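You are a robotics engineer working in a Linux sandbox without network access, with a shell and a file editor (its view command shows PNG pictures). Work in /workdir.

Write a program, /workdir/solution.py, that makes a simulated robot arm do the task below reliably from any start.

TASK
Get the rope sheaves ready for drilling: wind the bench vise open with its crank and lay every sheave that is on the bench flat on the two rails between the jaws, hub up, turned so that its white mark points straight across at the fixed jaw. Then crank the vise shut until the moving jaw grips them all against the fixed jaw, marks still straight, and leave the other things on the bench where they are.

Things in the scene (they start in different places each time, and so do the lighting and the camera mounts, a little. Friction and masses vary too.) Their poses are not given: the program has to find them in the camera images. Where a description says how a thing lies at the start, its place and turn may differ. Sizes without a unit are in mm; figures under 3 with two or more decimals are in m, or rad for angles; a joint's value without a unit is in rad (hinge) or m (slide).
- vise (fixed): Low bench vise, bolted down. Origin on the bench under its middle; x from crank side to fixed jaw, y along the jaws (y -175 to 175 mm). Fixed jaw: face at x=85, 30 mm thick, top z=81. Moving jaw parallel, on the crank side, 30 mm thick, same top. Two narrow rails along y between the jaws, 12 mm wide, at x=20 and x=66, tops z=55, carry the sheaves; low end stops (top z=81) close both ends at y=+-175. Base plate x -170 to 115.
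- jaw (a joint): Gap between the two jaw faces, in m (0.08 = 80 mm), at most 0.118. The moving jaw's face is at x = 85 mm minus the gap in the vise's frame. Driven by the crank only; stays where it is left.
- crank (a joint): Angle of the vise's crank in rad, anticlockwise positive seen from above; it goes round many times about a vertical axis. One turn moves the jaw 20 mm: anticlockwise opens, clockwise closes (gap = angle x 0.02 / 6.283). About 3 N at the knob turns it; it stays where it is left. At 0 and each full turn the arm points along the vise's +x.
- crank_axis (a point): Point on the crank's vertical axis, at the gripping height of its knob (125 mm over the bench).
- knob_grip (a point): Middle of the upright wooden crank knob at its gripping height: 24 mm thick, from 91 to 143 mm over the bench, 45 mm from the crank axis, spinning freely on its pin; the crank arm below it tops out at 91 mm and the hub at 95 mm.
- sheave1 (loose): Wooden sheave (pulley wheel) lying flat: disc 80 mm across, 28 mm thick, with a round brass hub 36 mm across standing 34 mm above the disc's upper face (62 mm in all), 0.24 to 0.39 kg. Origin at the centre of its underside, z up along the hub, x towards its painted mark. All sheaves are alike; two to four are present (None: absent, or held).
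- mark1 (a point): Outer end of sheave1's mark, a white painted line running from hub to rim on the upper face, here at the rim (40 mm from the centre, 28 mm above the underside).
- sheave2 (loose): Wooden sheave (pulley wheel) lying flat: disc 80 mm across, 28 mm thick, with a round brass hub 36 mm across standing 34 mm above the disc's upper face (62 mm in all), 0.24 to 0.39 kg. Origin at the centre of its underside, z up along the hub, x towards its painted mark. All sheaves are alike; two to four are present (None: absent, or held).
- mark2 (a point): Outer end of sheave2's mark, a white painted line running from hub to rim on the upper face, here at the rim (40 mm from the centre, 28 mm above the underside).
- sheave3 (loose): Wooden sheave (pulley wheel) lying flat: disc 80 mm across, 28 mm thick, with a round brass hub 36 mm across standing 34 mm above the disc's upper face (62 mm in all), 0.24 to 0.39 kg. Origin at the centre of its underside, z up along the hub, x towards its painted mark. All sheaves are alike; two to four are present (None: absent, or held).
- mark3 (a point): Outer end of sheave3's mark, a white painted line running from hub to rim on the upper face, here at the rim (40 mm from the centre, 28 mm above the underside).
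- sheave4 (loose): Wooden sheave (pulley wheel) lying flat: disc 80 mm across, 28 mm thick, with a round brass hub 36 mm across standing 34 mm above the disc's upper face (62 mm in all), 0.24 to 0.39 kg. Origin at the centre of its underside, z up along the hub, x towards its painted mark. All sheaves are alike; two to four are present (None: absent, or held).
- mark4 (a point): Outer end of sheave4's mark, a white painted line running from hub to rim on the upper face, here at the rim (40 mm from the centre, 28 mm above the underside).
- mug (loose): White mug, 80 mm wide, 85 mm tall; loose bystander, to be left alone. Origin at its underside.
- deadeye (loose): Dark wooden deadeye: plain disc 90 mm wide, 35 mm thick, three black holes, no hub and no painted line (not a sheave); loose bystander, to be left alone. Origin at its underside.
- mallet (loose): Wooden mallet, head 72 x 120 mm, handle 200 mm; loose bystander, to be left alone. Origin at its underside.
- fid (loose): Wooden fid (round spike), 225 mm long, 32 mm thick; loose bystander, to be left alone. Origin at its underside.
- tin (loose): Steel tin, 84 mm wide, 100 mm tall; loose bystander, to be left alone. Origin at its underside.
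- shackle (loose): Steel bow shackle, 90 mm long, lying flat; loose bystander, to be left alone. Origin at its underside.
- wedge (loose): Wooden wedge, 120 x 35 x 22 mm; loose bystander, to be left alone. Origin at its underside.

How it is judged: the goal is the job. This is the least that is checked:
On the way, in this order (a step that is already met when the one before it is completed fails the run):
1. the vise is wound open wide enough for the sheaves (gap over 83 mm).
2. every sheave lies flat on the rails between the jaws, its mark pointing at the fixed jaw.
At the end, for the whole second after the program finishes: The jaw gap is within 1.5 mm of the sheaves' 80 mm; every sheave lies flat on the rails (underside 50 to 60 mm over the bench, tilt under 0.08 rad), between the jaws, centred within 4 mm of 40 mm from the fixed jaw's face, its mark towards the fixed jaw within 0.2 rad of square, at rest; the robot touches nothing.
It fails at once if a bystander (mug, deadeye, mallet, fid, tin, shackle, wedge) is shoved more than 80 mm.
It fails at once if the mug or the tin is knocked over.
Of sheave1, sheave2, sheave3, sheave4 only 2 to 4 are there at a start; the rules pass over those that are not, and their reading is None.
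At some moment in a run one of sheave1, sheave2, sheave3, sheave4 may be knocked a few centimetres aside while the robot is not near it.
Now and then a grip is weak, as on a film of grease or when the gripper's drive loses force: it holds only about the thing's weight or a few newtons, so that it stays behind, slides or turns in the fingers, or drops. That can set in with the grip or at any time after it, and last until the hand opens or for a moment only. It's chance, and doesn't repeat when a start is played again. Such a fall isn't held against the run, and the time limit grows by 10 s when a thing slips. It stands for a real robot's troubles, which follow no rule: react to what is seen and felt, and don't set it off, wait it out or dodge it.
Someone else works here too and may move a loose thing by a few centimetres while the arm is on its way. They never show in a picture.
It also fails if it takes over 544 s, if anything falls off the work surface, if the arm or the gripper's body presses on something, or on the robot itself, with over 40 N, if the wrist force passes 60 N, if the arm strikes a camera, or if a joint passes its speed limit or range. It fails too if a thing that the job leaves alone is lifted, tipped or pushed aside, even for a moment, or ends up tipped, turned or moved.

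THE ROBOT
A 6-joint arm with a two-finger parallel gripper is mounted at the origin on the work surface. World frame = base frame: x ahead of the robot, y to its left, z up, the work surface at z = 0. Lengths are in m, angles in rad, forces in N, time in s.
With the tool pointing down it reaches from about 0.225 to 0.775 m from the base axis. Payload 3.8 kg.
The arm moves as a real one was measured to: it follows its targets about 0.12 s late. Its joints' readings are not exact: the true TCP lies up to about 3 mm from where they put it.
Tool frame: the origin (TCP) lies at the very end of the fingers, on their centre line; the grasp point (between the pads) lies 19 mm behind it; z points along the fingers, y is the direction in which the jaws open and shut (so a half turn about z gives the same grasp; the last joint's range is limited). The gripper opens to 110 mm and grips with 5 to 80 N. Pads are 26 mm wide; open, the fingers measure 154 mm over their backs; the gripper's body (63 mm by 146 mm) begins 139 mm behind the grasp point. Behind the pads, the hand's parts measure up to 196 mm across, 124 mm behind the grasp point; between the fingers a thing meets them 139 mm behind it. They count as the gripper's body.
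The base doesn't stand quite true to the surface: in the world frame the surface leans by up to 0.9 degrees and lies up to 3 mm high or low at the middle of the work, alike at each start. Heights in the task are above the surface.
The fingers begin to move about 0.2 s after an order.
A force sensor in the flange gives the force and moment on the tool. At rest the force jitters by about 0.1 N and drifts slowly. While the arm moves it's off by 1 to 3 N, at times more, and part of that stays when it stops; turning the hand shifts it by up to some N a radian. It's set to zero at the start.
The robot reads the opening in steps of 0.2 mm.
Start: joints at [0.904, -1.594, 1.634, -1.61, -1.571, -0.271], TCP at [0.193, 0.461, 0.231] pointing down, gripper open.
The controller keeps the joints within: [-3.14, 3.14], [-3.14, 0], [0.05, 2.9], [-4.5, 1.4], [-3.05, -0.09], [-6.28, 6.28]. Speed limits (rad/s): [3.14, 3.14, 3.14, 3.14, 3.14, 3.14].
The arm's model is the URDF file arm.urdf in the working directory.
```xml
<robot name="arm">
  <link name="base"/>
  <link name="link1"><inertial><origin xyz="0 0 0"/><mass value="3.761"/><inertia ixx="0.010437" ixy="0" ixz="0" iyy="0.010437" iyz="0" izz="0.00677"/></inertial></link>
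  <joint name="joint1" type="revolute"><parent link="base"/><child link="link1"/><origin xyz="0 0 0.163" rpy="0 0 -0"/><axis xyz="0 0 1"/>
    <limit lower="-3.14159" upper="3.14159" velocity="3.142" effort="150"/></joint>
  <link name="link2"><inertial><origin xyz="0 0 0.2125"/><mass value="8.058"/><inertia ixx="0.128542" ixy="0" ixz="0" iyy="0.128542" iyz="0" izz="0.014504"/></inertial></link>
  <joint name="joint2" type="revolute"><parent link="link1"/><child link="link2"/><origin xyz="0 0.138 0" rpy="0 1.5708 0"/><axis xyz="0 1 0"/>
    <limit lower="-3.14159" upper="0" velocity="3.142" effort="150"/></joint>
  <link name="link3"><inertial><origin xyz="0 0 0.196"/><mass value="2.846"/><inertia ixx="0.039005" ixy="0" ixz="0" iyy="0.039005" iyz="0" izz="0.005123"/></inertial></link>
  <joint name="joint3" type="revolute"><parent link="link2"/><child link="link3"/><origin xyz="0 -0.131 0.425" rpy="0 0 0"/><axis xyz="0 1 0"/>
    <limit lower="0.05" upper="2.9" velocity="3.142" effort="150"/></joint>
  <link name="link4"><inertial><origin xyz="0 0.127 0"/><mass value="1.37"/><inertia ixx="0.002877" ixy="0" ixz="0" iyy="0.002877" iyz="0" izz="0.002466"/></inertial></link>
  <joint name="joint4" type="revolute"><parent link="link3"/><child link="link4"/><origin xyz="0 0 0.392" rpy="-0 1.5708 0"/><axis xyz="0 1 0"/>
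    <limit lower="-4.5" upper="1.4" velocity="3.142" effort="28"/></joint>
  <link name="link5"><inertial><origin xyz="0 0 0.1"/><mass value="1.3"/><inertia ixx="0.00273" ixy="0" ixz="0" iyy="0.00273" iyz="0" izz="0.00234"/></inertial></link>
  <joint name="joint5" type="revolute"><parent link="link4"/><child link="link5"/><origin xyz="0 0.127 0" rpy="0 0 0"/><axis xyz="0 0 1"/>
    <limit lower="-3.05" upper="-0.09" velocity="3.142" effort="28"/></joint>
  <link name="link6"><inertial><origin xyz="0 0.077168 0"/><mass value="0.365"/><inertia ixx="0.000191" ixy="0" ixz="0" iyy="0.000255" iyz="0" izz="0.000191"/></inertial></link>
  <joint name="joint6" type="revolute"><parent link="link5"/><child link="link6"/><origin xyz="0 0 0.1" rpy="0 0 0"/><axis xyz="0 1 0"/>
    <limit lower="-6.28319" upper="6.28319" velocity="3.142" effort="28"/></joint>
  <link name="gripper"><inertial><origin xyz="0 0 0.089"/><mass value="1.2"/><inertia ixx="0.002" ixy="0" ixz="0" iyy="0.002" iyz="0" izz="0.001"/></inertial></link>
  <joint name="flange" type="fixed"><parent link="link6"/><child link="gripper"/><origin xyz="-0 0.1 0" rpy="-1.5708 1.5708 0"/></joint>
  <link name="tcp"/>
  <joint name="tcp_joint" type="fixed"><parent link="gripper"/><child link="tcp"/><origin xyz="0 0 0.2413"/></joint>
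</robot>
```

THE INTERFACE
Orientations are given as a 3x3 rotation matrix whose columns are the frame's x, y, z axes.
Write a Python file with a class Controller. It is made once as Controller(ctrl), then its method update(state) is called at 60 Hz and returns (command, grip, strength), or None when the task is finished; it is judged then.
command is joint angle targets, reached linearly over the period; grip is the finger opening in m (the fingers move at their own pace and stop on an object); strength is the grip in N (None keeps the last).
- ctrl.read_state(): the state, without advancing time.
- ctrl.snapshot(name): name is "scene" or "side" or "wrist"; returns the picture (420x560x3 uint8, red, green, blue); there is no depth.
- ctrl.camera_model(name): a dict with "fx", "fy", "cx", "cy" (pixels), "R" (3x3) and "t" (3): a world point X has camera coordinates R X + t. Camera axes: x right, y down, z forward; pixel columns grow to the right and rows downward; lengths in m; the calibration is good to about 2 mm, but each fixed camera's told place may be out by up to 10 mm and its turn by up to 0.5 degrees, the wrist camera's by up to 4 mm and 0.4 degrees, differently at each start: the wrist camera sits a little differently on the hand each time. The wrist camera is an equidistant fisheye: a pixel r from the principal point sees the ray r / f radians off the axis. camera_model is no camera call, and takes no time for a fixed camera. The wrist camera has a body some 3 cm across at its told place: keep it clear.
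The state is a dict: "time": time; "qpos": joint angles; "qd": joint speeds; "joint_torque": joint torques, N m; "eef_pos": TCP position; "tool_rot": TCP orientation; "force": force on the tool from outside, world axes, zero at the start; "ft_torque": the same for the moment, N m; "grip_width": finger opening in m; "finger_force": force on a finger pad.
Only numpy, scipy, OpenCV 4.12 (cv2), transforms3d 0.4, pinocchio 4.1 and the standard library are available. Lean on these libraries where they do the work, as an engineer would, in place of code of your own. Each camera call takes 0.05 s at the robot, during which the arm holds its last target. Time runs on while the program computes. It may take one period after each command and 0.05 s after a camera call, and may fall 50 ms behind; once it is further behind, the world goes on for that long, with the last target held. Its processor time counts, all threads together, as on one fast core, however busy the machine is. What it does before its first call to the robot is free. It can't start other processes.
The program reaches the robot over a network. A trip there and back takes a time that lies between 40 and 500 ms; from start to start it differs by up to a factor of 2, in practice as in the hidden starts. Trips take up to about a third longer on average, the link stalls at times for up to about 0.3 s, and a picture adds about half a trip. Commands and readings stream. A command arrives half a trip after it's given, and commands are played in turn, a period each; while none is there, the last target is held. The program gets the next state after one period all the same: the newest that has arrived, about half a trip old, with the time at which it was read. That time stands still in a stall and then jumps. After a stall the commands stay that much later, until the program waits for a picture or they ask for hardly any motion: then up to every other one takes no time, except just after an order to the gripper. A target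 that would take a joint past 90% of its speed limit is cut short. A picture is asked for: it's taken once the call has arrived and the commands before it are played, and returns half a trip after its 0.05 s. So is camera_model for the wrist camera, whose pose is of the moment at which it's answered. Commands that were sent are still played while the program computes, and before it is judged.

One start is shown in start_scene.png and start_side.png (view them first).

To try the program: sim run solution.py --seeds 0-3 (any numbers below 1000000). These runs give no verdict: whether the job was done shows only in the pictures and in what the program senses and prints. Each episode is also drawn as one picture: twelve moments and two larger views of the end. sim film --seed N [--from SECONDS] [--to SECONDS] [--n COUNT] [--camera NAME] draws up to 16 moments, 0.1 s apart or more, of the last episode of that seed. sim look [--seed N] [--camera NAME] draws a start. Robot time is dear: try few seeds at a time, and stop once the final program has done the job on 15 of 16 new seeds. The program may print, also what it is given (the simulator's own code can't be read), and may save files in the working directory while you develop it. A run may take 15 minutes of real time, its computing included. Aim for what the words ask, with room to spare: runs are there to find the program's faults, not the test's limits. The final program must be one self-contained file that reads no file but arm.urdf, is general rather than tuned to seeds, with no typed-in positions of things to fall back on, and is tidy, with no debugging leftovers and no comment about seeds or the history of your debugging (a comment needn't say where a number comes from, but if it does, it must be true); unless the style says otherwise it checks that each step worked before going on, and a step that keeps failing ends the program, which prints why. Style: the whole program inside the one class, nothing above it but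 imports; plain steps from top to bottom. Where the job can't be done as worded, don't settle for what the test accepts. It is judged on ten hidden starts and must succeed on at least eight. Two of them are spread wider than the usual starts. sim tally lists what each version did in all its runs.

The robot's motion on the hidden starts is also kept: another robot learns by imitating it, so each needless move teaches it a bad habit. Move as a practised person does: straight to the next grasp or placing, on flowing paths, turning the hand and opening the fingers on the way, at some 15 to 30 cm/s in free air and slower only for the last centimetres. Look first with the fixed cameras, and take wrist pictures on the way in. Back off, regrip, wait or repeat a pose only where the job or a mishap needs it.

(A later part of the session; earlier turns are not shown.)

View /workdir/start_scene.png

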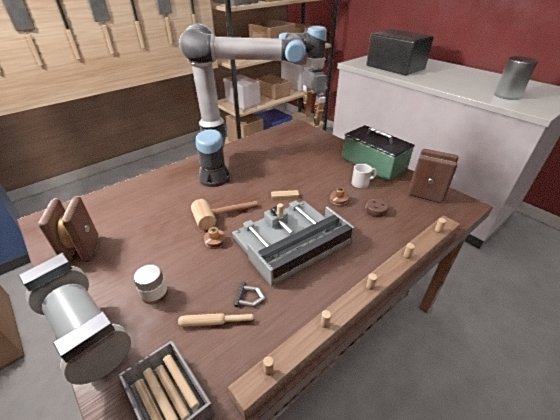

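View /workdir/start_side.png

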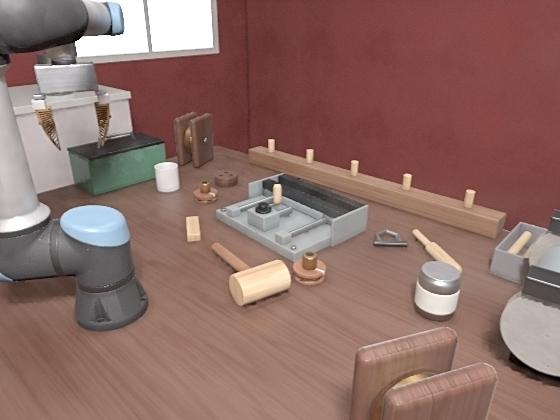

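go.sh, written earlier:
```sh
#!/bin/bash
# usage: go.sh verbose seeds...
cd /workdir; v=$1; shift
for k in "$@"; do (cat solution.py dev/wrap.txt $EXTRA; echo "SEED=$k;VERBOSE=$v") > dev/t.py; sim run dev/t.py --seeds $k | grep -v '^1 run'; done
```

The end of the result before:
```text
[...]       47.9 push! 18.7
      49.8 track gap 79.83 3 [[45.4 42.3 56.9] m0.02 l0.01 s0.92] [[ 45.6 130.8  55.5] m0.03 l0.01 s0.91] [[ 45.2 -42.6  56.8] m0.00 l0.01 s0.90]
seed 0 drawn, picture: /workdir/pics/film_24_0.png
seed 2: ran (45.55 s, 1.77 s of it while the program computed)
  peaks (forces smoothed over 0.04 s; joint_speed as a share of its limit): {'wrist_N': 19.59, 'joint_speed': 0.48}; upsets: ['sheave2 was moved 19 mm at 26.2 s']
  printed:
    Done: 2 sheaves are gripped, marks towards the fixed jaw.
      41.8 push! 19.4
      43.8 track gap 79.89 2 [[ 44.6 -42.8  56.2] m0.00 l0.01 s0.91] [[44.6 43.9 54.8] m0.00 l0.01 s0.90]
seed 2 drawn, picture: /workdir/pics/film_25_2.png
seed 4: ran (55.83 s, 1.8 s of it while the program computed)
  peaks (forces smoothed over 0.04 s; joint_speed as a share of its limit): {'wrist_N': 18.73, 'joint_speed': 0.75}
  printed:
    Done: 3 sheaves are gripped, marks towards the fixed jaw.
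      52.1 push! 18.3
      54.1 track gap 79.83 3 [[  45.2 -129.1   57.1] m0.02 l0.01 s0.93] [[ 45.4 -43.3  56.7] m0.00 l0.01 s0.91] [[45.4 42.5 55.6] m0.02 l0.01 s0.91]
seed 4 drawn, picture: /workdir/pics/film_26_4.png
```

```bash
cd /workdir; python3 - <<'E'
import pickle,numpy as np
np.set_printoptions(precision=3,suppress=True,linewidth=170)
L=pickle.load(open('data/run3.pkl','rb'))['log'];print(L[(L[:,0]>20)&(L[:,0]<21.2)][::4,[0,3,6,7,8,11]])
print(L[np.argmin(abs(L[:,0]-9.6)),:4])
for k,t in((8,26.1),(2,26.2)):
    d=pickle.load(open(f'data/run{k}.pkl','rb'));L=d['log'];print(L[np.argmin(abs(L[:,0]-t)),:4],[e for e in d['ev'] if t<float(e[:6])<t+2])
E
PYTHONPATH=dev python3 - <<'E'
from ed import *
R('''        heading = self.wrap(self.hand()[3] - sheave.mark)
        if (yield from self.move(self.route(seat + hang, heading, hang[2]), self.grip_lost)):''','''        short_of_seat = seat + hang - (0.060, 0, 0)  # from here the held sheave does not hide the rails
        heading = self.wrap(self.hand()[3] - sheave.mark)
        if (yield from self.move(self.route(short_of_seat, heading, hang[2]), self.grip_lost)):''')
R("yield from self.look_for_dropped()","yield from self.look_for_dropped(sheave)")
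R('''    def look_for_dropped(self):
        """Look down on where the fingers came up empty."""
''','''    def look_for_dropped(self, sheave):
        """Look down on where the fingers came up empty, unless the sheave merely stayed behind."""
        if np.linalg.norm((self.last_held_at - sheave.place)[:2]) < 0.01:
            self.sheaves.append(sheave)
            return
''')
R("self.route(goal, heading, hang[2]) + down, self.pressing())","self.route(goal, heading, hang[2], drift=0) + down,\n                             lambda: pressing() or self.grip_lost())")
R("        down = [","        pressing = self.pressing()\n        down = [")
R("hang=0.0):","hang=0.0, drift=0.07):")
R('''that clears what stands on the way."""''','''that clears what stands on the way.

        The load hangs `hang` below the fingertips; sheaves may have moved by `drift` since they were seen.
        """''')
R("self.HUB_TOP), 0.075) for","self.HUB_TOP), 0.07 + drift) for")
R("(sheave, 0.5)","(sheave, 0.35)")
E
cat > dev/inj1.txt <<'E'
    n=0;k=0
    def match_held(s,v):
        s.k+=1
        if s.k==1: s.n=14
        return Base.match_held(s,v)
    def inject(s,r):
        q,g,f=r
        if g==0 and s.held_width>.03: g=GW
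        if s.n>0: s.n-=1;g=.04
        return q,g,f
GW=0.033
E
EXTRA=dev/inj1.txt dev/go.sh 1 6; python3 dev/plot.py 6 16 38
```

View /workdir/pics/p.png

```text
[[20.017  0.036  0.047  0.054  0.     0.036]
 [20.067  0.036 -0.035  0.042  0.     0.036]
 [20.158  0.036 -0.56   0.033 21.996  0.037]
 [20.233  0.036 -0.38   0.033 21.996  0.038]
 [20.3    0.036 -0.128  0.033 18.919  0.042]
 [20.35   0.036 -0.342  0.033 16.973  0.05 ]
 [20.433  0.036 -0.092  0.033 16.711  0.061]
 [20.5    0.036 -0.368  0.033 16.703  0.073]
 [20.55   0.036 -0.233  0.033 16.702  0.086]
 [20.625  0.036 -0.891  0.033 16.702  0.1  ]
 [20.7    0.037 -1.587  0.033 16.7    0.113]
 [20.742  0.037 -2.011  0.033 16.7    0.126]
 [20.808  0.04  -2.531  0.033 16.699  0.138]
 [20.85   0.042 -2.488  0.033 16.698  0.147]
 [20.967  0.055 -3.207  0.031 16.662  0.153]
 [21.008  0.062 -2.598  0.027 10.996  0.155]
 [21.058  0.071 -1.848  0.009  0.     0.156]
 [21.142  0.086  0.977  0.002  0.     0.156]]
[ 9.6   -0.155  0.033  0.106]
[26.058 -0.016  0.106  0.131] ['  27.2 track gap 92.00 4 [[-56.8 261.7   1.6] m-1.33 l0.01 s0.88]']
[26.2   -0.01   0.207  0.128] ['  27.3 track gap 92.00 2 [[-20.5 354.2  -0.9] m-0.44 l0.01 s0.90]']
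seed 6: ran (58.09 s, 2.99 s of it while the program computed)
  peaks (forces smoothed over 0.04 s; joint_speed as a share of its limit): {'wrist_N': 32.28, 'joint_speed': 0.51}; upsets: ['sheave1 knocked at 21.8 s']
  printed:
    Stopped: a sheave is out of sight or no longer lies hub up
       6.8 survey [[-152.5 -246.2    0. ] m1.03? l0.00 s1.06] [[-150.2  465.9    0. ] m1.71? l0.00 s0.92]
       6.8 track gap 41.78 2 [[-147.9 -245.2    0.5] m1.01 l0.01 s0.72]
       9.3 grasp 0.02156
      17.2 track gap 92.00 2 [[-152.7 -247.9   -1.3] m1.03 l0.01 s0.89]
      19.3 grasp 0.036520000000000004
      22.2 recentre [-0.602  0.033  0.002] -0.005
      22.2 held [[-19. -43. 101.] m0.00 l0.02 s0.85] off [  0.2   0.1 -36. ] jaw [ 0.512 -0.3   -0.697]
      22.2 track gap 92.00 1
      27.3 track gap 92.00 2 [[-139.4  530.1   -0.1] m1.76 l0.00 s0.81]
      29.7 grasp 0.03784
      33.5 recentre [ 0.859 -1.321 -0.   ] -0.002
      33.5 held [[-22.2  44.6 137. ] m0.00 l0.01 s0.84] off [ -1.3   0.3 -36. ] jaw [ 0.46  -0.254 -0.534]
      33.5 track gap 92.00 0
      37.3 recentre [-1.319  1.923  0.   ] 0.01
      37.3 track gap 92.06 1 [[41.3 42.7 55. ] m0.00 l0.00 s0.87]
      37.3 survey! [[41.3 42.7 55. ] m0.00 l0.00 s0.87] [[151.3 136.3   0. ] m-0.26? l0.00 s0.45]
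      41.7 track gap 92.06 1
      41.7 survey! [[41.3 42.7 55. ] m0.00 l0.00 s0.87]
      46.0 recentre [ 0.222 -0.169 -0.   ] 0.0
      46.0 track gap 92.06 1 [[41.  42.5 55.5] m0.00 l0.01 s0.87]
      46.0 survey! [[41.  42.5 55.5] m0.00 l0.01 s0.87] [[152.2 134.7   0. ] m-0.09? l0.00 s0.46]
      50.3 track gap 92.06 1
      50.3 survey! [[41.  42.5 55.5] m0.00 l0.01 s0.87]
      54.7 recentre [-0.117  0.057 -0.   ] -0.0
      54.7 track gap 92.06 1 [[41.  42.6 55.3] m0.00 l0.00 s0.88]
      54.7 survey! [[41.  42.6 55.3] m0.00 l0.00 s0.88]
seed 6 drawn, picture: /workdir/pics/film_27_6.png
```

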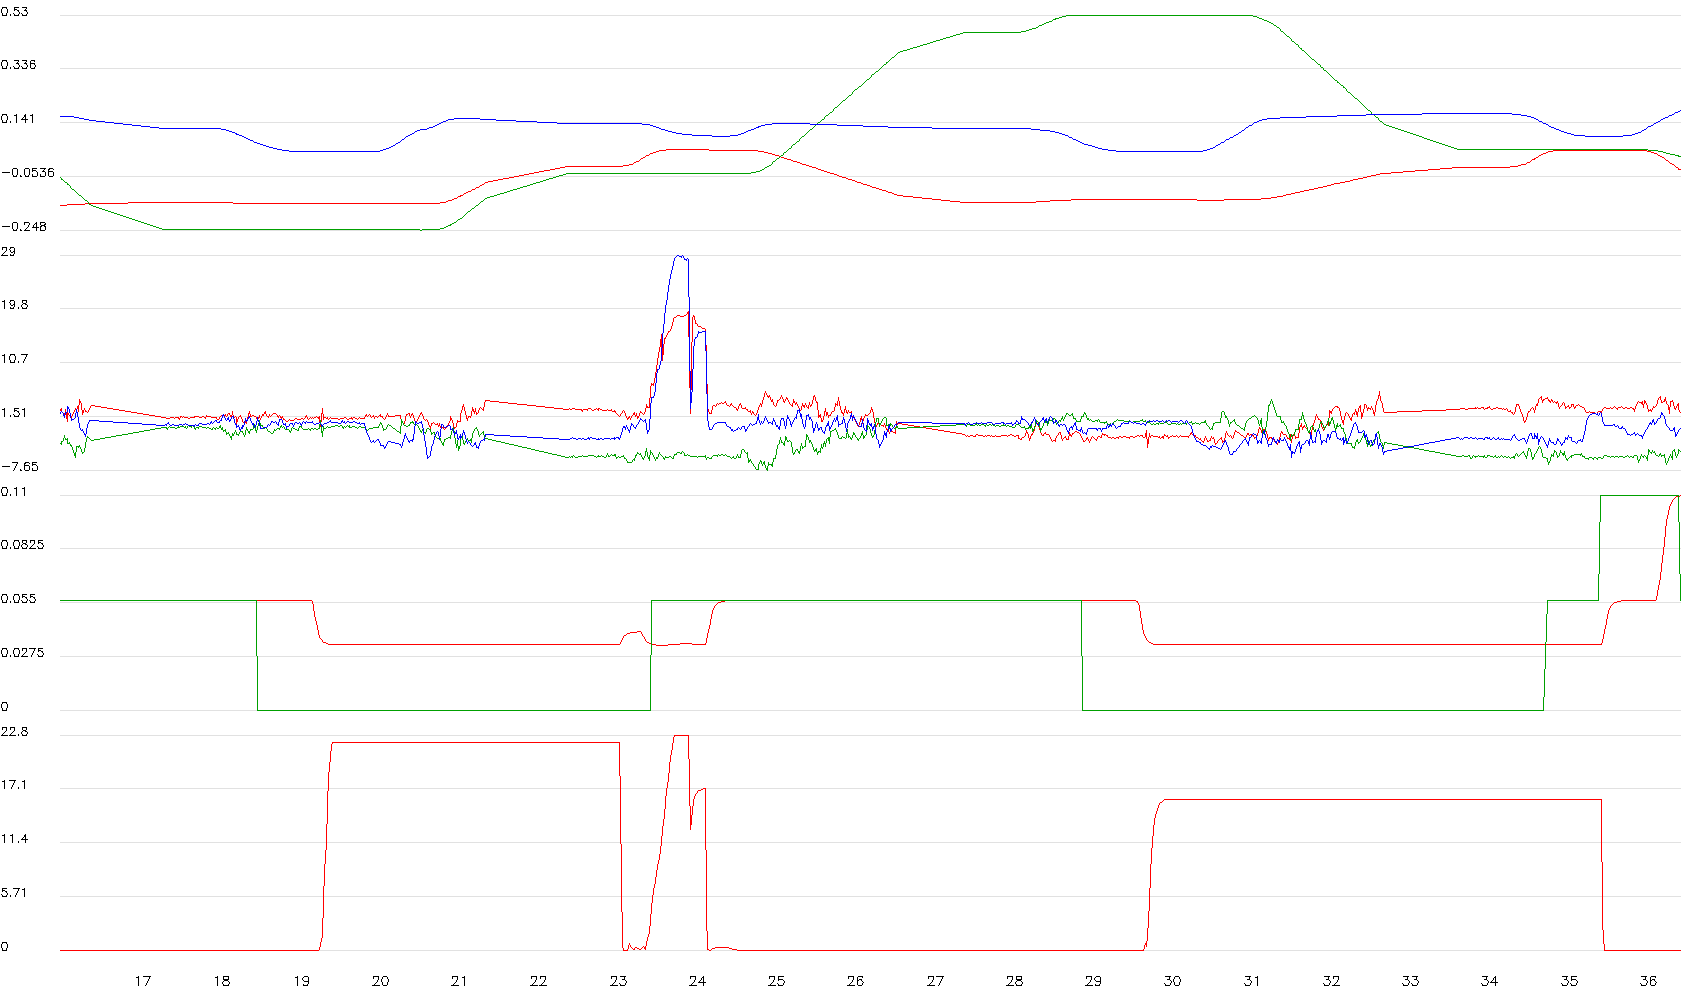

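```bash
cd /workdir; python3 dev/pics.py 6 20 47
```

View /workdir/pics/w.png

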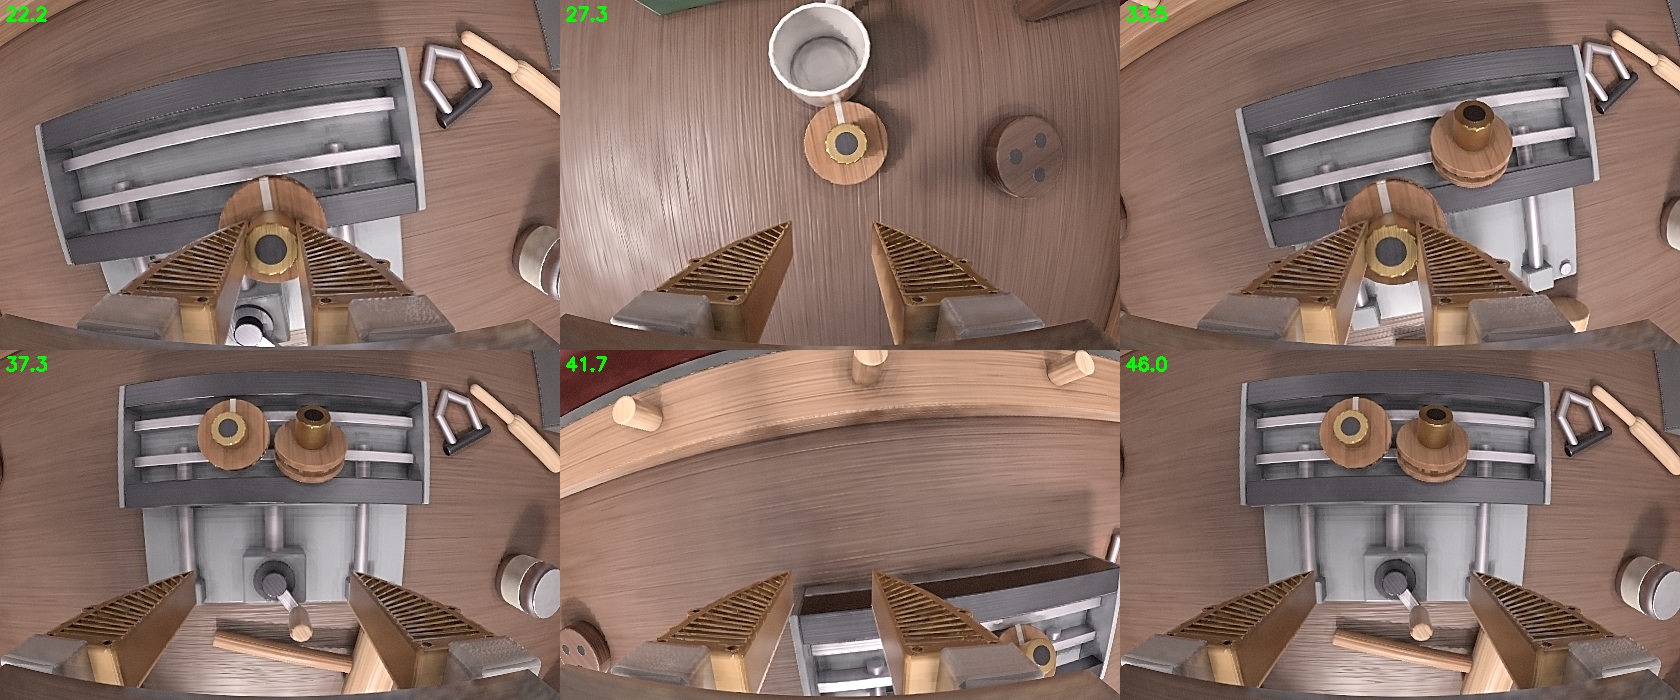

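```bash
cd /workdir; PYTHONPATH=dev python3 - <<'E'
from ed import *
R('''heading 0 faces the fixed jaw.
''','''heading 0 faces the fixed jaw. An attitude is a
    heading (for a sheave, its mark's direction) followed by the leans about x and y.
''')
R("        self.sheaves = []\n","        self.sheaves, self.count = [], 0\n")
R("0.110, 0.056","0.110, 0.052")
B("    def pick(","    def wind_shut",'''    def pick(self, sheave):
        """Take a sheave by its hub, its mark towards the camera; returns it, or None on a miss."""
        self.grip = self.NARROW
        yield from self.move(self.route(sheave.place + (0, 0, 0.110), self.facing(sheave.mark, 0.15)))
        view = yield from self.look()
        self.track(view)
        sheave = self.nearest([s for s in self.sheaves if s.fresh], sheave.place, 0.10)
        if sheave is None:
            self.recount()
            return None
        attitude = self.grasp_attitude(view, sheave)
        grip_at = sheave.place + self.turn(0, *sheave.lean)[:, 2] * (self.HUB_GRIP_Z + 0.004 * sheave.lean.any())
        up = self.turn(*attitude)[:, 2]
        arrived = yield from self.move([(grip_at + 0.070 * up, attitude, self.NEAR),
                                        (grip_at + 0.025 * up, attitude, self.NEAR),
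                                        (grip_at, attitude, self.SLOW)], self.pressing())
        if not (arrived and (yield from self.grasp(2 * self.HUB_RADIUS, self.HUB_FORCE))):
            yield from self.let_go()
            return None
        self.sheaves = [s for s in self.sheaves if s is not sheave]
        return sheave

    def place(self, sheave):
        """Carry the held sheave to the vise, see how it sits in the fingers, and set it on the rails."""
        over = self.free_seat(sheave, otherwise=sheave.place) + (0, 0, self.HUB_GRIP_Z)
        if any(map(self.between_jaws, self.sheaves)) and not self.between_jaws(sheave):
            over[0] -= 0.060  # from here the held sheave does not hide those on the rails
        heading = self.wrap(self.hand()[3] - sheave.mark)
        hang = self.HUB_GRIP_Z + self.DISC_RADIUS * np.linalg.norm(sheave.lean)
        if (yield from self.move(self.route(over, (heading, 0, 0), hang), self.grip_lost)):
            view = yield from self.look()
            if not self.grip_lost() and (yield from self.set_down(view, sheave)):
                return
        yield from self.look_for_dropped(sheave)

    def set_down(self, view, sheave):
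        """Lower the held sheave onto a free seat, or else back where it came from; False if that goes wrong."""
        self.recentre_vise(view)
        held = self.match_held(view)
        if held is None:
            yield from self.hold(0.5)
            if self.grip_lost():
                return False
            raise RuntimeError("the thing in the fingers does not look like a sheave")
        self.track(view, held)
        seat = self.free_seat(held, otherwise=sheave.place) if self.jaws_open(view) else sheave.place
        hand = self.hand()
        righting = self.turn(held.mark if held.marked else 0, *held.lean).T
        attitude = Rotation.from_matrix(righting @ self.turn(*hand[3:])).as_euler("zxy")
        attitude[0] = hand[3] + self.wrap(attitude[0] - hand[3])
        goal = seat + righting @ (hand[:3] - held.place)
        pressing = self.pressing()
        arrived = yield from self.move(self.route(goal, attitude, goal[2] - seat[2], drift=0)
                                       + [(goal + (0, 0, 0.015), attitude, self.NEAR),
                                          (goal + (0, 0, 0.0005), attitude, self.SLOW)],
                                       lambda: self.grip_lost() or pressing())
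        if arrived:
            yield from self.let_go()
            held.place, held.mark, held.lean = seat, 0.0, np.zeros(2)
            self.sheaves.append(held)
        return arrived

''')
B("    def look_for_dropped","    def recount",'''    def look_for_dropped(self, sheave):
        """Look down on where the sheave left the fingers, unless it merely stayed behind."""
        yield from self.let_go()
        if np.linalg.norm((self.last_held_at - sheave.place)[:2]) < 0.01:
            self.sheaves.append(sheave)
            return
        above = (*self.last_held_at[:2], self.OVERVIEW[2])
        yield from self.move(self.route(above, (self.hand()[3], 0, 0)), opening=self.WIDE)
        self.track((yield from self.look()))
        self.recount()

''')
import ed
ed.s=ed.s.replace("self.route(self.OVERVIEW, 0.0)","self.route(self.OVERVIEW, self.SQUARE)")
R("    OVERVIEW = (-0.090, 0.0, 0.220)","    OVERVIEW, SQUARE = (-0.090, 0.0, 0.220), (0.0, 0.0, 0.0)")
B("    def grasp_heading","    @staticmethod\n    def nearest",'''    def facing(self, direction, slack):
        """The upright attitude nearest the present one whose heading is within this slack of a direction."""
        now = self.hand()[3]
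        heading = now + self.wrap(direction - now)
        if abs(heading) > 3.8:
            heading = self.wrap(direction)
        return np.array((np.clip(now, heading - slack, heading + slack), 0, 0))

    def grasp_attitude(self, view, sheave):
        """Facing the mark as far as the neighbours leave the fingers room; along the hub if the sheave leans."""
        if sheave.lean.any():
            x, y, _ = self.turn(0, *sheave.lean)[:, 2]
            now = self.hand()[3]
            level_pads = now + self.wrap(2 * (np.arctan2(y, x) - now)) / 2
            # Leaning further away from the base would take the wrist out of reach.
            return np.array((self.facing(level_pads, 0)[0], sheave.lean[0], min(sheave.lean[1], 0.25)))
        stop = (np.clip(sheave.place[0], -0.035, 0.115), np.copysign(0.179, sheave.place[1]), 0)
        posts = [] if self.over_vise(sheave.place) else [(stop, 0.0)] + self.tall_neighbours(view, sheave)
        backs = np.array([(x, y, 0) for x in (-0.013, 0, 0.013) for y in (-0.050, 0.050)])
        wanted = self.facing(sheave.mark, 0.35)[0]

        def cost(heading):
            points = sheave.place + backs @ self.turn(heading).T
            room = [np.linalg.norm((points - centre)[:, :2], axis=1).min() - radius for centre, radius in posts]
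            return (abs(heading - wanted) + 0.9 * abs(self.wrap(heading - sheave.mark))
                    + 1000 * sum(max(0.006 - r, 0) for r in room))

        return np.array((min(wanted + np.linspace(-1.3, 1.3, 53), key=cost), 0, 0))

''')
R("self.held_width = 0.0, force, width","self.held_width = width - 0.006, force, width")
R('''self.state["grip_width"] < self.held_width - 0.007:''','''self.state["grip_width"] < self.held_width - 0.0045 and self.state["finger_force"] < 2:''')
R('''self.state["finger_force"] > 0.5 and self.state["grip_width"] < width + 0.004''','''self.state["finger_force"] > 1 and self.state["grip_width"] < width + 0.003''')
B("        yield from self.move([(self.knob(","        self.rest_force",'''        legs = [(self.knob(self.gap, self.KNOB_GRIP_Z + rise), self.SQUARE, speed)
                for rise, speed in ((0.072, self.FAST), (0.020, self.NEAR), (0, self.SLOW))]
        if not (yield from self.move(legs, self.pressing())):
            return False
''')
R("np.zeros(len(gaps))]","np.zeros((len(gaps), 3))]")
R('''        self.world_heading = np.arctan2(-self.state["tool_rot"][1, 0], -self.state["tool_rot"][0, 0])''','''        self.attitude = np.array((np.arctan2(-self.state["tool_rot"][1, 0], -self.state["tool_rot"][0, 0]), 0, 0))''')
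R('"""Note where the hand starts and','"""Note where the hand starts, in the world\'s frame, and')
R("place and heading.","place and attitude.")
R("self.world_heading - self.vise_yaw()]","self.attitude - (self.vise_yaw(), 0, 0)]")
R("def route(self, goal, heading,","def route(self, goal, attitude,")
R("        start = self.hand()\n        way = np.linspace(start, np.r_[goal, heading], 41)","        way = np.linspace(self.hand(), np.r_[goal, attitude], 41)")
R("way[i, 3], self.FAST","way[i, 3:], self.FAST")
R("(place, heading, speed) legs","(place, attitude, speed) legs")
R("np.r_[place, heading] for place, heading, _","np.r_[place, attitude] for place, attitude, _")
R("np.abs(steps[:, 3]) / self.TURN_RATE","np.linalg.norm(steps[:, 3:] * (1, 3, 3), axis=1) / self.TURN_RATE")
R("self.position, self.world_heading = self.vise.act(pose[:3]), pose[3] + self.vise_yaw()","self.position, self.attitude = self.vise.act(pose[:3]), pose[3:] + (self.vise_yaw(), 0, 0)")
R("commanded pose, fingers pointing down.","commanded pose.")
R("self.turn(self.world_heading)","self.turn(*self.attitude)")
R('''    def turn(angle):
        return Rotation.from_euler("z", angle).as_matrix()''','''    def turn(heading, lean_x=0, lean_y=0):
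        return Rotation.from_euler("zxy", (heading, lean_x, lean_y)).as_matrix()''')
R("np.linalg.norm(sheave.lean) < 0.12 and","not sheave.lean.any() and")
R("self.distinct(found, self.LIKELY) if not self.nearest(self.sheaves, s.place, 0.07)]","self.distinct(found, self.LIKELY)\n                         if not self.over_vise(s.place, 0.02) and not self.nearest(self.sheaves, s.place, 0.07)]")
B("    def track(","    def in_plain_view",'''    def track(self, view, held=None):
        """Bring the list of sheaves up to date with a wrist picture; if one is missing, try leaning ones too."""
        for leaning in (False, True):
            seen = self.sheaves_below(view, leaning, [held] if held else [])
            hidden = [s for s in self.sheaves
                      if not self.nearest(seen, s.place, 0.07) and not self.in_plain_view(view, s)]
            if len(seen) + len(hidden) + bool(held) >= self.count:
                break
        for sheave in seen:
            before = self.nearest(self.sheaves, sheave.place, 0.07)
            if before and not sheave.marked:
                sheave.mark = before.mark
        for sheave in hidden:
            sheave.fresh = False
        self.sheaves = seen + hidden

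''')
B("    def sheaves_below","    def paint(",'''    def sheaves_below(self, view, leaning, known):
        """The sheaves, other than the known ones, that the wrist camera shows on the bench or on the vise."""
        found = list(known)
        for spot in self.brass_spots(view, 9.0, self.HUB_TOP)[:7 if leaning else None]:
            ray = self.eye(view) - spot - (0, 0, self.HUB_TOP)
            levels = (0, 0.030, self.RAIL_TOP, 0.075) if self.over_vise(spot, 0.05) else (0,)
            sheave = self.match_sheave(view, [spot + ray * level / ray[2] for level in levels], 0.024, leaning)
            if sheave and all(np.linalg.norm(sheave.place - k.place) > 0.04 for k in known):
                found.append(sheave)
        return self.distinct(found[len(known):], self.SURE)

    def match_sheave(self, view, starts, reach, leaning):
        """Fit a sheave to the wrist picture near one of these places; None if there is none."""
        hub = np.array((0, 0, self.HUB_TOP))
        outline = np.concatenate([self.circle((0, 0, self.DISC_TOP), 0.0397, 48),
                                  self.circle(hub, 0.0173, 16), self.circle(hub, 0.0099, 16)]) - hub

        def shape(pose):
            """The outline, given the middle of the hub's top and the two leans."""
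            return outline @ self.turn(0, *pose[3:]).T + pose[:3]

        def best(guesses, step, keep):
            trials = sorted(((*self.slide(view, shape(g)[::2], reach, step), g) for g in guesses), key=lambda t: -t[0])
            poses = [self.fit(view, shape, guess + np.r_[shift, 0, 0], (0.01, 0.01, 0.015, 0.1, 0.1))
                     for score, shift, guess in trials[:keep] if score > 0.25]
            return max(((self.support(view, shape(p)), p) for p in poses), key=lambda t: t[0], default=(0, None))

        score, pose = best([np.r_[start + hub, 0, 0] for start in starts], 0.0015, 1)
        if score < self.SURE and leaning:
            leans = [lean for lean in self.grid((0, 0, 0), 0.8, 0.16).reshape(-1, 3)[:, :2] if np.hypot(*lean) < 0.85]
            score, pose = best([np.r_[start + hub, lean] for start in starts[-3:] for lean in leans], 0.003, 5)
        if score < self.SURE:
            return None
        paint = self.paint(view, pose[:3] - self.turn(0, *pose[3:]) @ hub, pose[3:])
        lean = pose[3:] * (np.linalg.norm(pose[3:]) > 0.1)
        return SimpleNamespace(place=pose[:3] - self.turn(0, *lean) @ hub, lean=lean, score=score,
                               mark=np.radians(paint.argmax() - 180), marked=paint.max() > 0.2, fresh=True)

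    def match_held(self, view):
        """The sheave in the fingers, taken to hang as it was gripped unless it has plainly slid or swung."""
        gripped = self.hand()[:3] - (0, 0, self.HUB_GRIP_Z)
        held = self.match_sheave(view, [gripped - (0, 0, slip) for slip in (0, 0.01, 0.02)], 0.018, leaning=True)
        if held and held.place[2] > gripped[2] - 0.003 and not held.lean.any():
            ray = self.eye(view) - held.place - (0, 0, self.HUB_TOP)
            held.place += ray * (gripped[2] - held.place[2]) / ray[2]
        return held

    def tall_neighbours(self, view, sheave):
        """Centre and radius of the mug and of the tin, if they stand close to this sheave."""
        shifts = self.grid((0, 0, 0), 0.11, 0.002).reshape(-1, 3)
        shifts = shifts[np.abs(np.linalg.norm(shifts, axis=1) - 0.092) < 0.018]
        posts = []
        for radius, top in ((0.040, 0.085), (0.042, 0.100)):
            rim = self.circle(sheave.place + (0, 0, top), radius, 48)
            scores = self.support(view, rim, shifts)
            if scores.max() > 0.4:
                posts.append((sheave.place + shifts[scores.argmax()], radius))
        return posts

''')
R("self.rigid(np.r_[place, lean, 0]).rotation.T","self.turn(0, *lean).T")
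E
cat >> dev/wrap.txt <<'E'
    def tall_neighbours(s,v,x):
        r=Base.tall_neighbours(s,v,x)
        if r: s.say('tall!',[((c-x.place)*1e3).round() for c,_ in r],'mark',x.mark)
        return r
E
cat > dev/t1.py <<'E'
from replay import *
import time
for c,v,im,st in views(6):
    if 30<st['time']<47:
        t=time.time();L=c.sheaves_below(v,True,[]);print(st['time'],time.time()-t,[(s.place,s.lean,round(s.score,2),s.marked) for s in L])
for k in (0,1,2,3,4,6,8):
  for c,v,im,st in views(k):
    h=c.vise.actInv(st['eef_pos'])
    if abs(h[1])>.2 and h[2]<.2:
        s=c.nearest(c.sheaves_below(v,False,[]),h,.1)
        sh=c.grid((0,0,0),.16,.002).reshape(-1,3);d=np.linalg.norm(sh,axis=1);o=[]
        for r,z in((.04,.085),(.042,.1)):
            sc=c.support(v,c.circle(s.place+(0,0,z),r,48),sh);o+=[sc[abs(d-.092)<.018].max(),(sc*(d>.07)).max(),d[(sc*(d>.07)).argmax()]]
        print(k,st['time'],np.array(o))
E
OMP_NUM_THREADS=1 python3 dev/t1.py
```

```text
33.5083 1.677685022354126 [(array([ 0.016, -0.045,  0.06 ]), array([0.013, 0.68 ]), np.float64(0.73), np.False_)]
37.2583 0.9704601764678955 [(array([0.041, 0.043, 0.055]), array([ 0., -0.]), np.float64(0.87), np.True_), (array([ 0.016, -0.042,  0.061]), array([0.003, 0.689]), np.float64(0.66), np.False_)]
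41.7083 1.6471481323242188 []
45.9583 0.9932694435119629 [(array([0.041, 0.043, 0.056]), array([ 0., -0.]), np.float64(0.87), np.True_), (array([ 0.016, -0.042,  0.06 ]), array([0.004, 0.685]), np.float64(0.67), np.False_)]
0 15.8917 [0.203 0.286 0.117 0.308 0.406 0.175]
0 24.9167 [0.222 0.335 0.141 0.19  0.38  0.141]
0 33.9583 [0.241 0.278 0.176 0.265 0.283 0.201]
1 18.5333 [0.259 0.29  0.179 0.231 0.276 0.168]
1 28.0833 [0.443 0.443 0.108 0.362 0.362 0.104]
1 38.1583 [0.232 0.926 0.167 0.237 0.61  0.168]
1 48.5917 [0.15  0.371 0.155 0.169 0.29  0.151]
2 17.5583 [0.251 0.255 0.212 0.248 0.248 0.103]
2 27.3083 [0.367 0.367 0.102 0.323 0.323 0.09 ]
3 17.9833 [0.324 0.324 0.078 0.295 0.385 0.135]
3 24.5083 [0.274 0.312 0.074 0.255 0.357 0.137]
3 33.625 [0.266 0.641 0.184 0.227 0.396 0.171]
4 17.475 [0.392 0.392 0.108 0.31  0.31  0.1  ]
4 26.9333 [0.375 0.375 0.107 0.355 0.355 0.083]
4 37.4417 [0.123 0.167 0.16  0.147 0.18  0.143]
6 17.1833 [0.231 0.314 0.182 0.271 0.309 0.183]
6 27.3 [0.91  0.91  0.081 0.441 0.441 0.084]
8 17.6 [0.241 0.386 0.128 0.278 0.326 0.184]
8 27.1583 [0.251 0.256 0.192 0.236 0.299 0.17 ]
8 36.625 [0.215 0.284 0.208 0.242 0.275 0.19 ]
8 54.3417 [0.413 0.95  0.12  0.601 0.601 0.107]
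```

```bash
cd /workdir; PYTHONPATH=dev python3 - <<'E'
from ed import *
B("    def tall_neighbours","    def paint(",'''    def tall_neighbours(self, view, sheave):
        """Centre and radius of the mug or tin, whose rims look alike from above, if one is close to this sheave."""
        shifts = self.grid((0, 0, 0), 0.11, 0.002).reshape(-1, 3)
        shifts = shifts[np.abs(np.linalg.norm(shifts, axis=1) - 0.090) < 0.020]
        scores = self.support(view, self.circle(sheave.place + (0, 0, 0.093), 0.0388, 48), shifts)
        return [(sheave.place + shifts[scores.argmax()], 0.044)] if scores.max() > 0.48 else []

''')
R("LIKELY, SURE = 0.45, 0.60","LIKELY, SURE = 0.45, 0.57")
E
cat > dev/inj1.txt <<'E'
    n=0;k=0;wait=0
    def match_held(s,v):
        r=Base.match_held(s,v)
        if SEED in(6,11) and not s.k: s.k=1;s.n=14;s.wait={6:0,11:4}[SEED]
        return r
    def place(s,x):
        if SEED==10 and not s.k: s.k=1;s.n=14;s.wait=88
        yield from Base.place(s,x)
    def crank(s,x):
        if SEED==2 and not s.k: s.k=1;s.n=25;s.wait=105
        return (yield from Base.crank(s,x))
    def inject(s,r):
        q,g,f=r
        s.wait-=1
        if s.n>0 and s.wait<0: s.n-=1;g=s.held_width+.004
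        return q,g,f
E
EXTRA=dev/inj1.txt dev/go.sh 1 11 10 2 | grep -v recentre
```

```text
seed 11: ran (59.46 s, 2.25 s of it while the program computed)
  peaks (forces smoothed over 0.04 s; joint_speed as a share of its limit): {'wrist_N': 35.65, 'joint_speed': 0.75}; upsets: ['sheave3 knocked at 25.6 s']
  printed:
    Done: 3 sheaves are gripped, marks towards the fixed jaw.
       6.7 survey! [[ -71.4 -331.1    0. ] m-2.88? l0.00 s1.04] [[-143.4  423.8    0. ] m1.20? l0.00 s0.82] [[-265.   359.6    0. ] m-2.43? l0.00 s0.76]
       6.7 track gap 25.00 3 [[ -67.1 -327.3    1.1] m-2.84 l0.00 s0.85] [[-146.4  419.7    2.1] m1.12 l0.00 s0.76]
       9.3 grasp 0.02508
      19.4 track gap 92.00 3 [[ -71.7 -328.5   -0.9] m-2.88 l0.00 s0.90]
      21.5 grasp 0.03542
      25.1 held [[ 42.5 -42.  101. ] m0.00 l0.00 s0.81] off [  0.8   0.2 -36. ] jaw [ 0.561 -0.559 -0.05 ]
      25.1 track gap 92.00 2
      29.9 track gap 92.00 3 [[-135.9  426.5    2.1] m1.15 l0.00 s0.90] [[-209.6  379.3   -0.1] m-2.43 l0.00 s0.80]
      32.0 grasp 0.03454
      35.5 held [[-23.2  42.  137. ] m0.03 l0.00 s0.80] off [ -1.    0.2 -36. ] jaw [ 0.394 -0.342 -0.552]
      35.5 track gap 92.00 2 [[ 35.3 -44.3  55.1] m-0.07 l0.00 s0.87]
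      40.3 track gap 92.00 3 [[-217.2  378.     1.5] m-2.46 l0.00 s0.82]
      42.4 grasp 0.03542
      45.7 held [[-22.4 128.8 137. ] m0.00 l0.00 s0.82] off [  0.2   0.  -36. ] jaw [ 0.334 -0.419 -0.34 ]
      45.7 track gap 92.00 2 [[39.6 42.1 55.6] m-0.05 l0.00 s0.92] [[ 34.2 -44.1  56. ] m-0.07 l0.00 s0.88]
      49.7 track gap 92.17 3 [[ 42.2 129.7  56.3] m0.02 l0.00 s0.89] [[ 34.5 -43.9  56.6] m-0.09 l0.00 s0.88] [[40.3 42.2 57.2] m-0.02 l0.00 s0.88]
      52.2 grasp 0.0264
      55.5 push! 20.8
      57.7 track gap 79.83 3 [[ 45.3 129.8  56.1] m0.02 l0.00 s0.90] [[45.3 42.2 56.9] m-0.02 l0.00 s0.90] [[ 45.3 -44.2  56. ] m-0.07 l0.00 s0.88]
seed 11 drawn, picture: /workdir/pics/film_28_11.png
seed 10: ran (73.31 s, 2.42 s of it while the program computed)
  peaks (forces smoothed over 0.04 s; joint_speed as a share of its limit): {'wrist_N': 17.55, 'joint_speed': 0.52}; upsets: ['sheave2 knocked at 17.9 s']
  printed:
    Done: 3 sheaves are gripped, marks towards the fixed jaw.
       6.5 survey! [[ -32.8 -465.3    0. ] m0.19? l0.00 s0.98] [[-151.1 -294.3    0. ] m-1.38? l0.00 s0.84] [[-205.7  306.     0. ] m2.34? l0.00 s0.74]
       6.5 track gap 32.17 3 [[-149.  -299.1    1.2] m-1.33 l0.00 s0.86]
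       9.2 grasp 0.023100000000000002
      18.2 track gap 92.00 3 [[-154.3 -301.4    1.4] m-1.27 l0.00 s0.90] [[ -32.2 -467.4    1.5] m0.17 l0.00 s0.85]
      20.4 grasp 0.03542
      25.8 track gap 92.00 3 [[ -18.4 -118.3   81.7] m-0.38 l0.00 s0.89] [[  15.6 -470.3    1.1] m0.16 l0.00 s0.85]
      28.6 track gap 92.00 3 [[   9.5 -474.2    0.6] m0.19 l0.00 s0.89]
      30.8 grasp 0.03542
      34.5 held [[-18.5 -35.  163.7] m0.02 l0.00 s0.84] off [ -0.9   0.1 -36. ] jaw [ 0.179 -0.208 -0.612]
      34.5 track gap 92.00 2 [[ -14.1 -118.3   80.7] m-0.40 l0.00 s0.87]
      39.1 track gap 92.00 3 [[-206.6  301.6    0.1] m2.74 l0.00 s0.91]
      41.3 grasp 0.03454
      42.5 stop! [-0.173  0.271  0.159  1.898  0.     0.   ] [ 0.03  -2.318  0.618] 0.029920000000000002
      44.5 track gap 92.00 3 [[-206.5  301.6    1.3] m2.74 l0.00 s0.92]
      46.6 grasp 0.0363
      50.1 held [[-21.6 130.3 137. ] m0.02 l0.00 s0.84] off [ -0.2   0.2 -36. ] jaw [ 0.316 -0.325 -0.378]
      50.1 track gap 92.00 2 [[41.  44.9 54.4] m-0.02 l0.00 s0.92] [[ -12.6 -117.2   81.6] m-0.42 l0.00 s0.83]
      54.1 track gap 92.00 3 [[ 39.3 129.9  57. ] m-0.03 l0.00 s0.92] [[39.7 45.5 55.9] m0.00 l0.00 s0.91] [[ -14.8 -117.9   81.4] m-0.40 l0.00 s0.89]
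      56.2 track gap 92.00 3 [[38.7 43.1 57.4] m0.00 l0.00 s0.92] [[ -16.3 -119.6   80.5] m-0.38 l0.00 s0.90] [[ 38.7 125.9  59.5] m-0.02 l0.00 s0.86]
      58.3 grasp 0.03454
      60.0 held [[  42.  -126.3  101. ] m0.02 l0.00 s0.83] off [ -0.9  -0.2 -36. ] jaw [ 0.346 -0.578  0.032]
      60.0 track gap 92.00 2 [[39.5 45.9 56. ] m0.02 l0.00 s0.90] [[ 39.4 129.2  57.9] m-0.02 l0.00 s0.73]
      63.7 track gap 92.00 3 [[ 39.3 130.1  56.8] m-0.03 l0.00 s0.93] [[39.8 45.7 55.3] m0.00 l0.00 s0.92] [[  39.2 -127.8   57.8] m-0.02 l0.00 s0.91]
      66.1 grasp 0.02398
      69.3 push! 17.8
      71.6 track gap 79.78 3 [[  45.  -127.8   57.9] m-0.02 l0.00 s0.92] [[ 45.4 130.   57. ] m-0.03 l0.00 s0.91] [[45.6 45.6 56.3] m-0.02 l0.00 s0.91]
seed 10 drawn, picture: /workdir/pics/film_29_10.png
seed 2: ran (51.61 s, 1.97 s of it while the program computed)
  peaks (forces smoothed over 0.04 s; joint_speed as a share of its limit): {'wrist_N': 18.37, 'joint_speed': 0.48}; upsets: ['sheave2 was moved 19 mm at 31.8 s']
  printed:
    Done: 2 sheaves are gripped, marks towards the fixed jaw.
       5.8 survey! [[-41.5 364.8   0. ] m-0.42? l0.00 s1.07] [[   1.  -350.5    0. ] m-2.27? l0.00 s0.82]
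       5.8 track gap 34.00 2
       8.4 grasp 0.02398
      11.5 stop! [-0.114  0.044  0.106  0.     0.     0.   ] [-1.154 -1.833 -0.305] 0.01804
      13.6 track gap 53.44 2
      15.9 grasp 0.02398
      23.2 track gap 92.00 2 [[   5.3 -348.9   -1.2] m-2.41 l0.00 s0.88]
      25.3 grasp 0.03542
      28.4 held [[ 40.7 -42.1 101. ] m0.00 l0.00 s0.81] off [ -0.   -0.8 -36. ] jaw [ 0.502 -0.435 -0.128]
      28.4 track gap 92.00 1
      32.9 track gap 92.00 2 [[-22.  353.7  -0.5] m-0.42 l0.00 s0.90]
      35.1 grasp 0.03542
      38.3 held [[-21.8  41.  137. ] m0.00 l0.00 s0.85] off [ -0.   -0.7 -36. ] jaw [ 0.422 -0.424 -0.491]
      38.3 track gap 92.00 1 [[ 39.6 -42.2  56.9] m-0.02 l0.00 s0.89]
      42.0 track gap 92.00 2 [[ 39.4 -42.9  54.5] m0.00 l0.00 s0.90] [[40.6 43.9 54.1] m0.02 l0.00 s0.89]
      44.5 grasp 0.02398
      47.8 push! 17.3
      49.9 track gap 79.89 2 [[ 44.8 -42.8  55.5] m0.02 l0.00 s0.90] [[44.8 43.9 55.4] m0.02 l0.00 s0.89]
seed 2 drawn, picture: /workdir/pics/film_30_2.png
```

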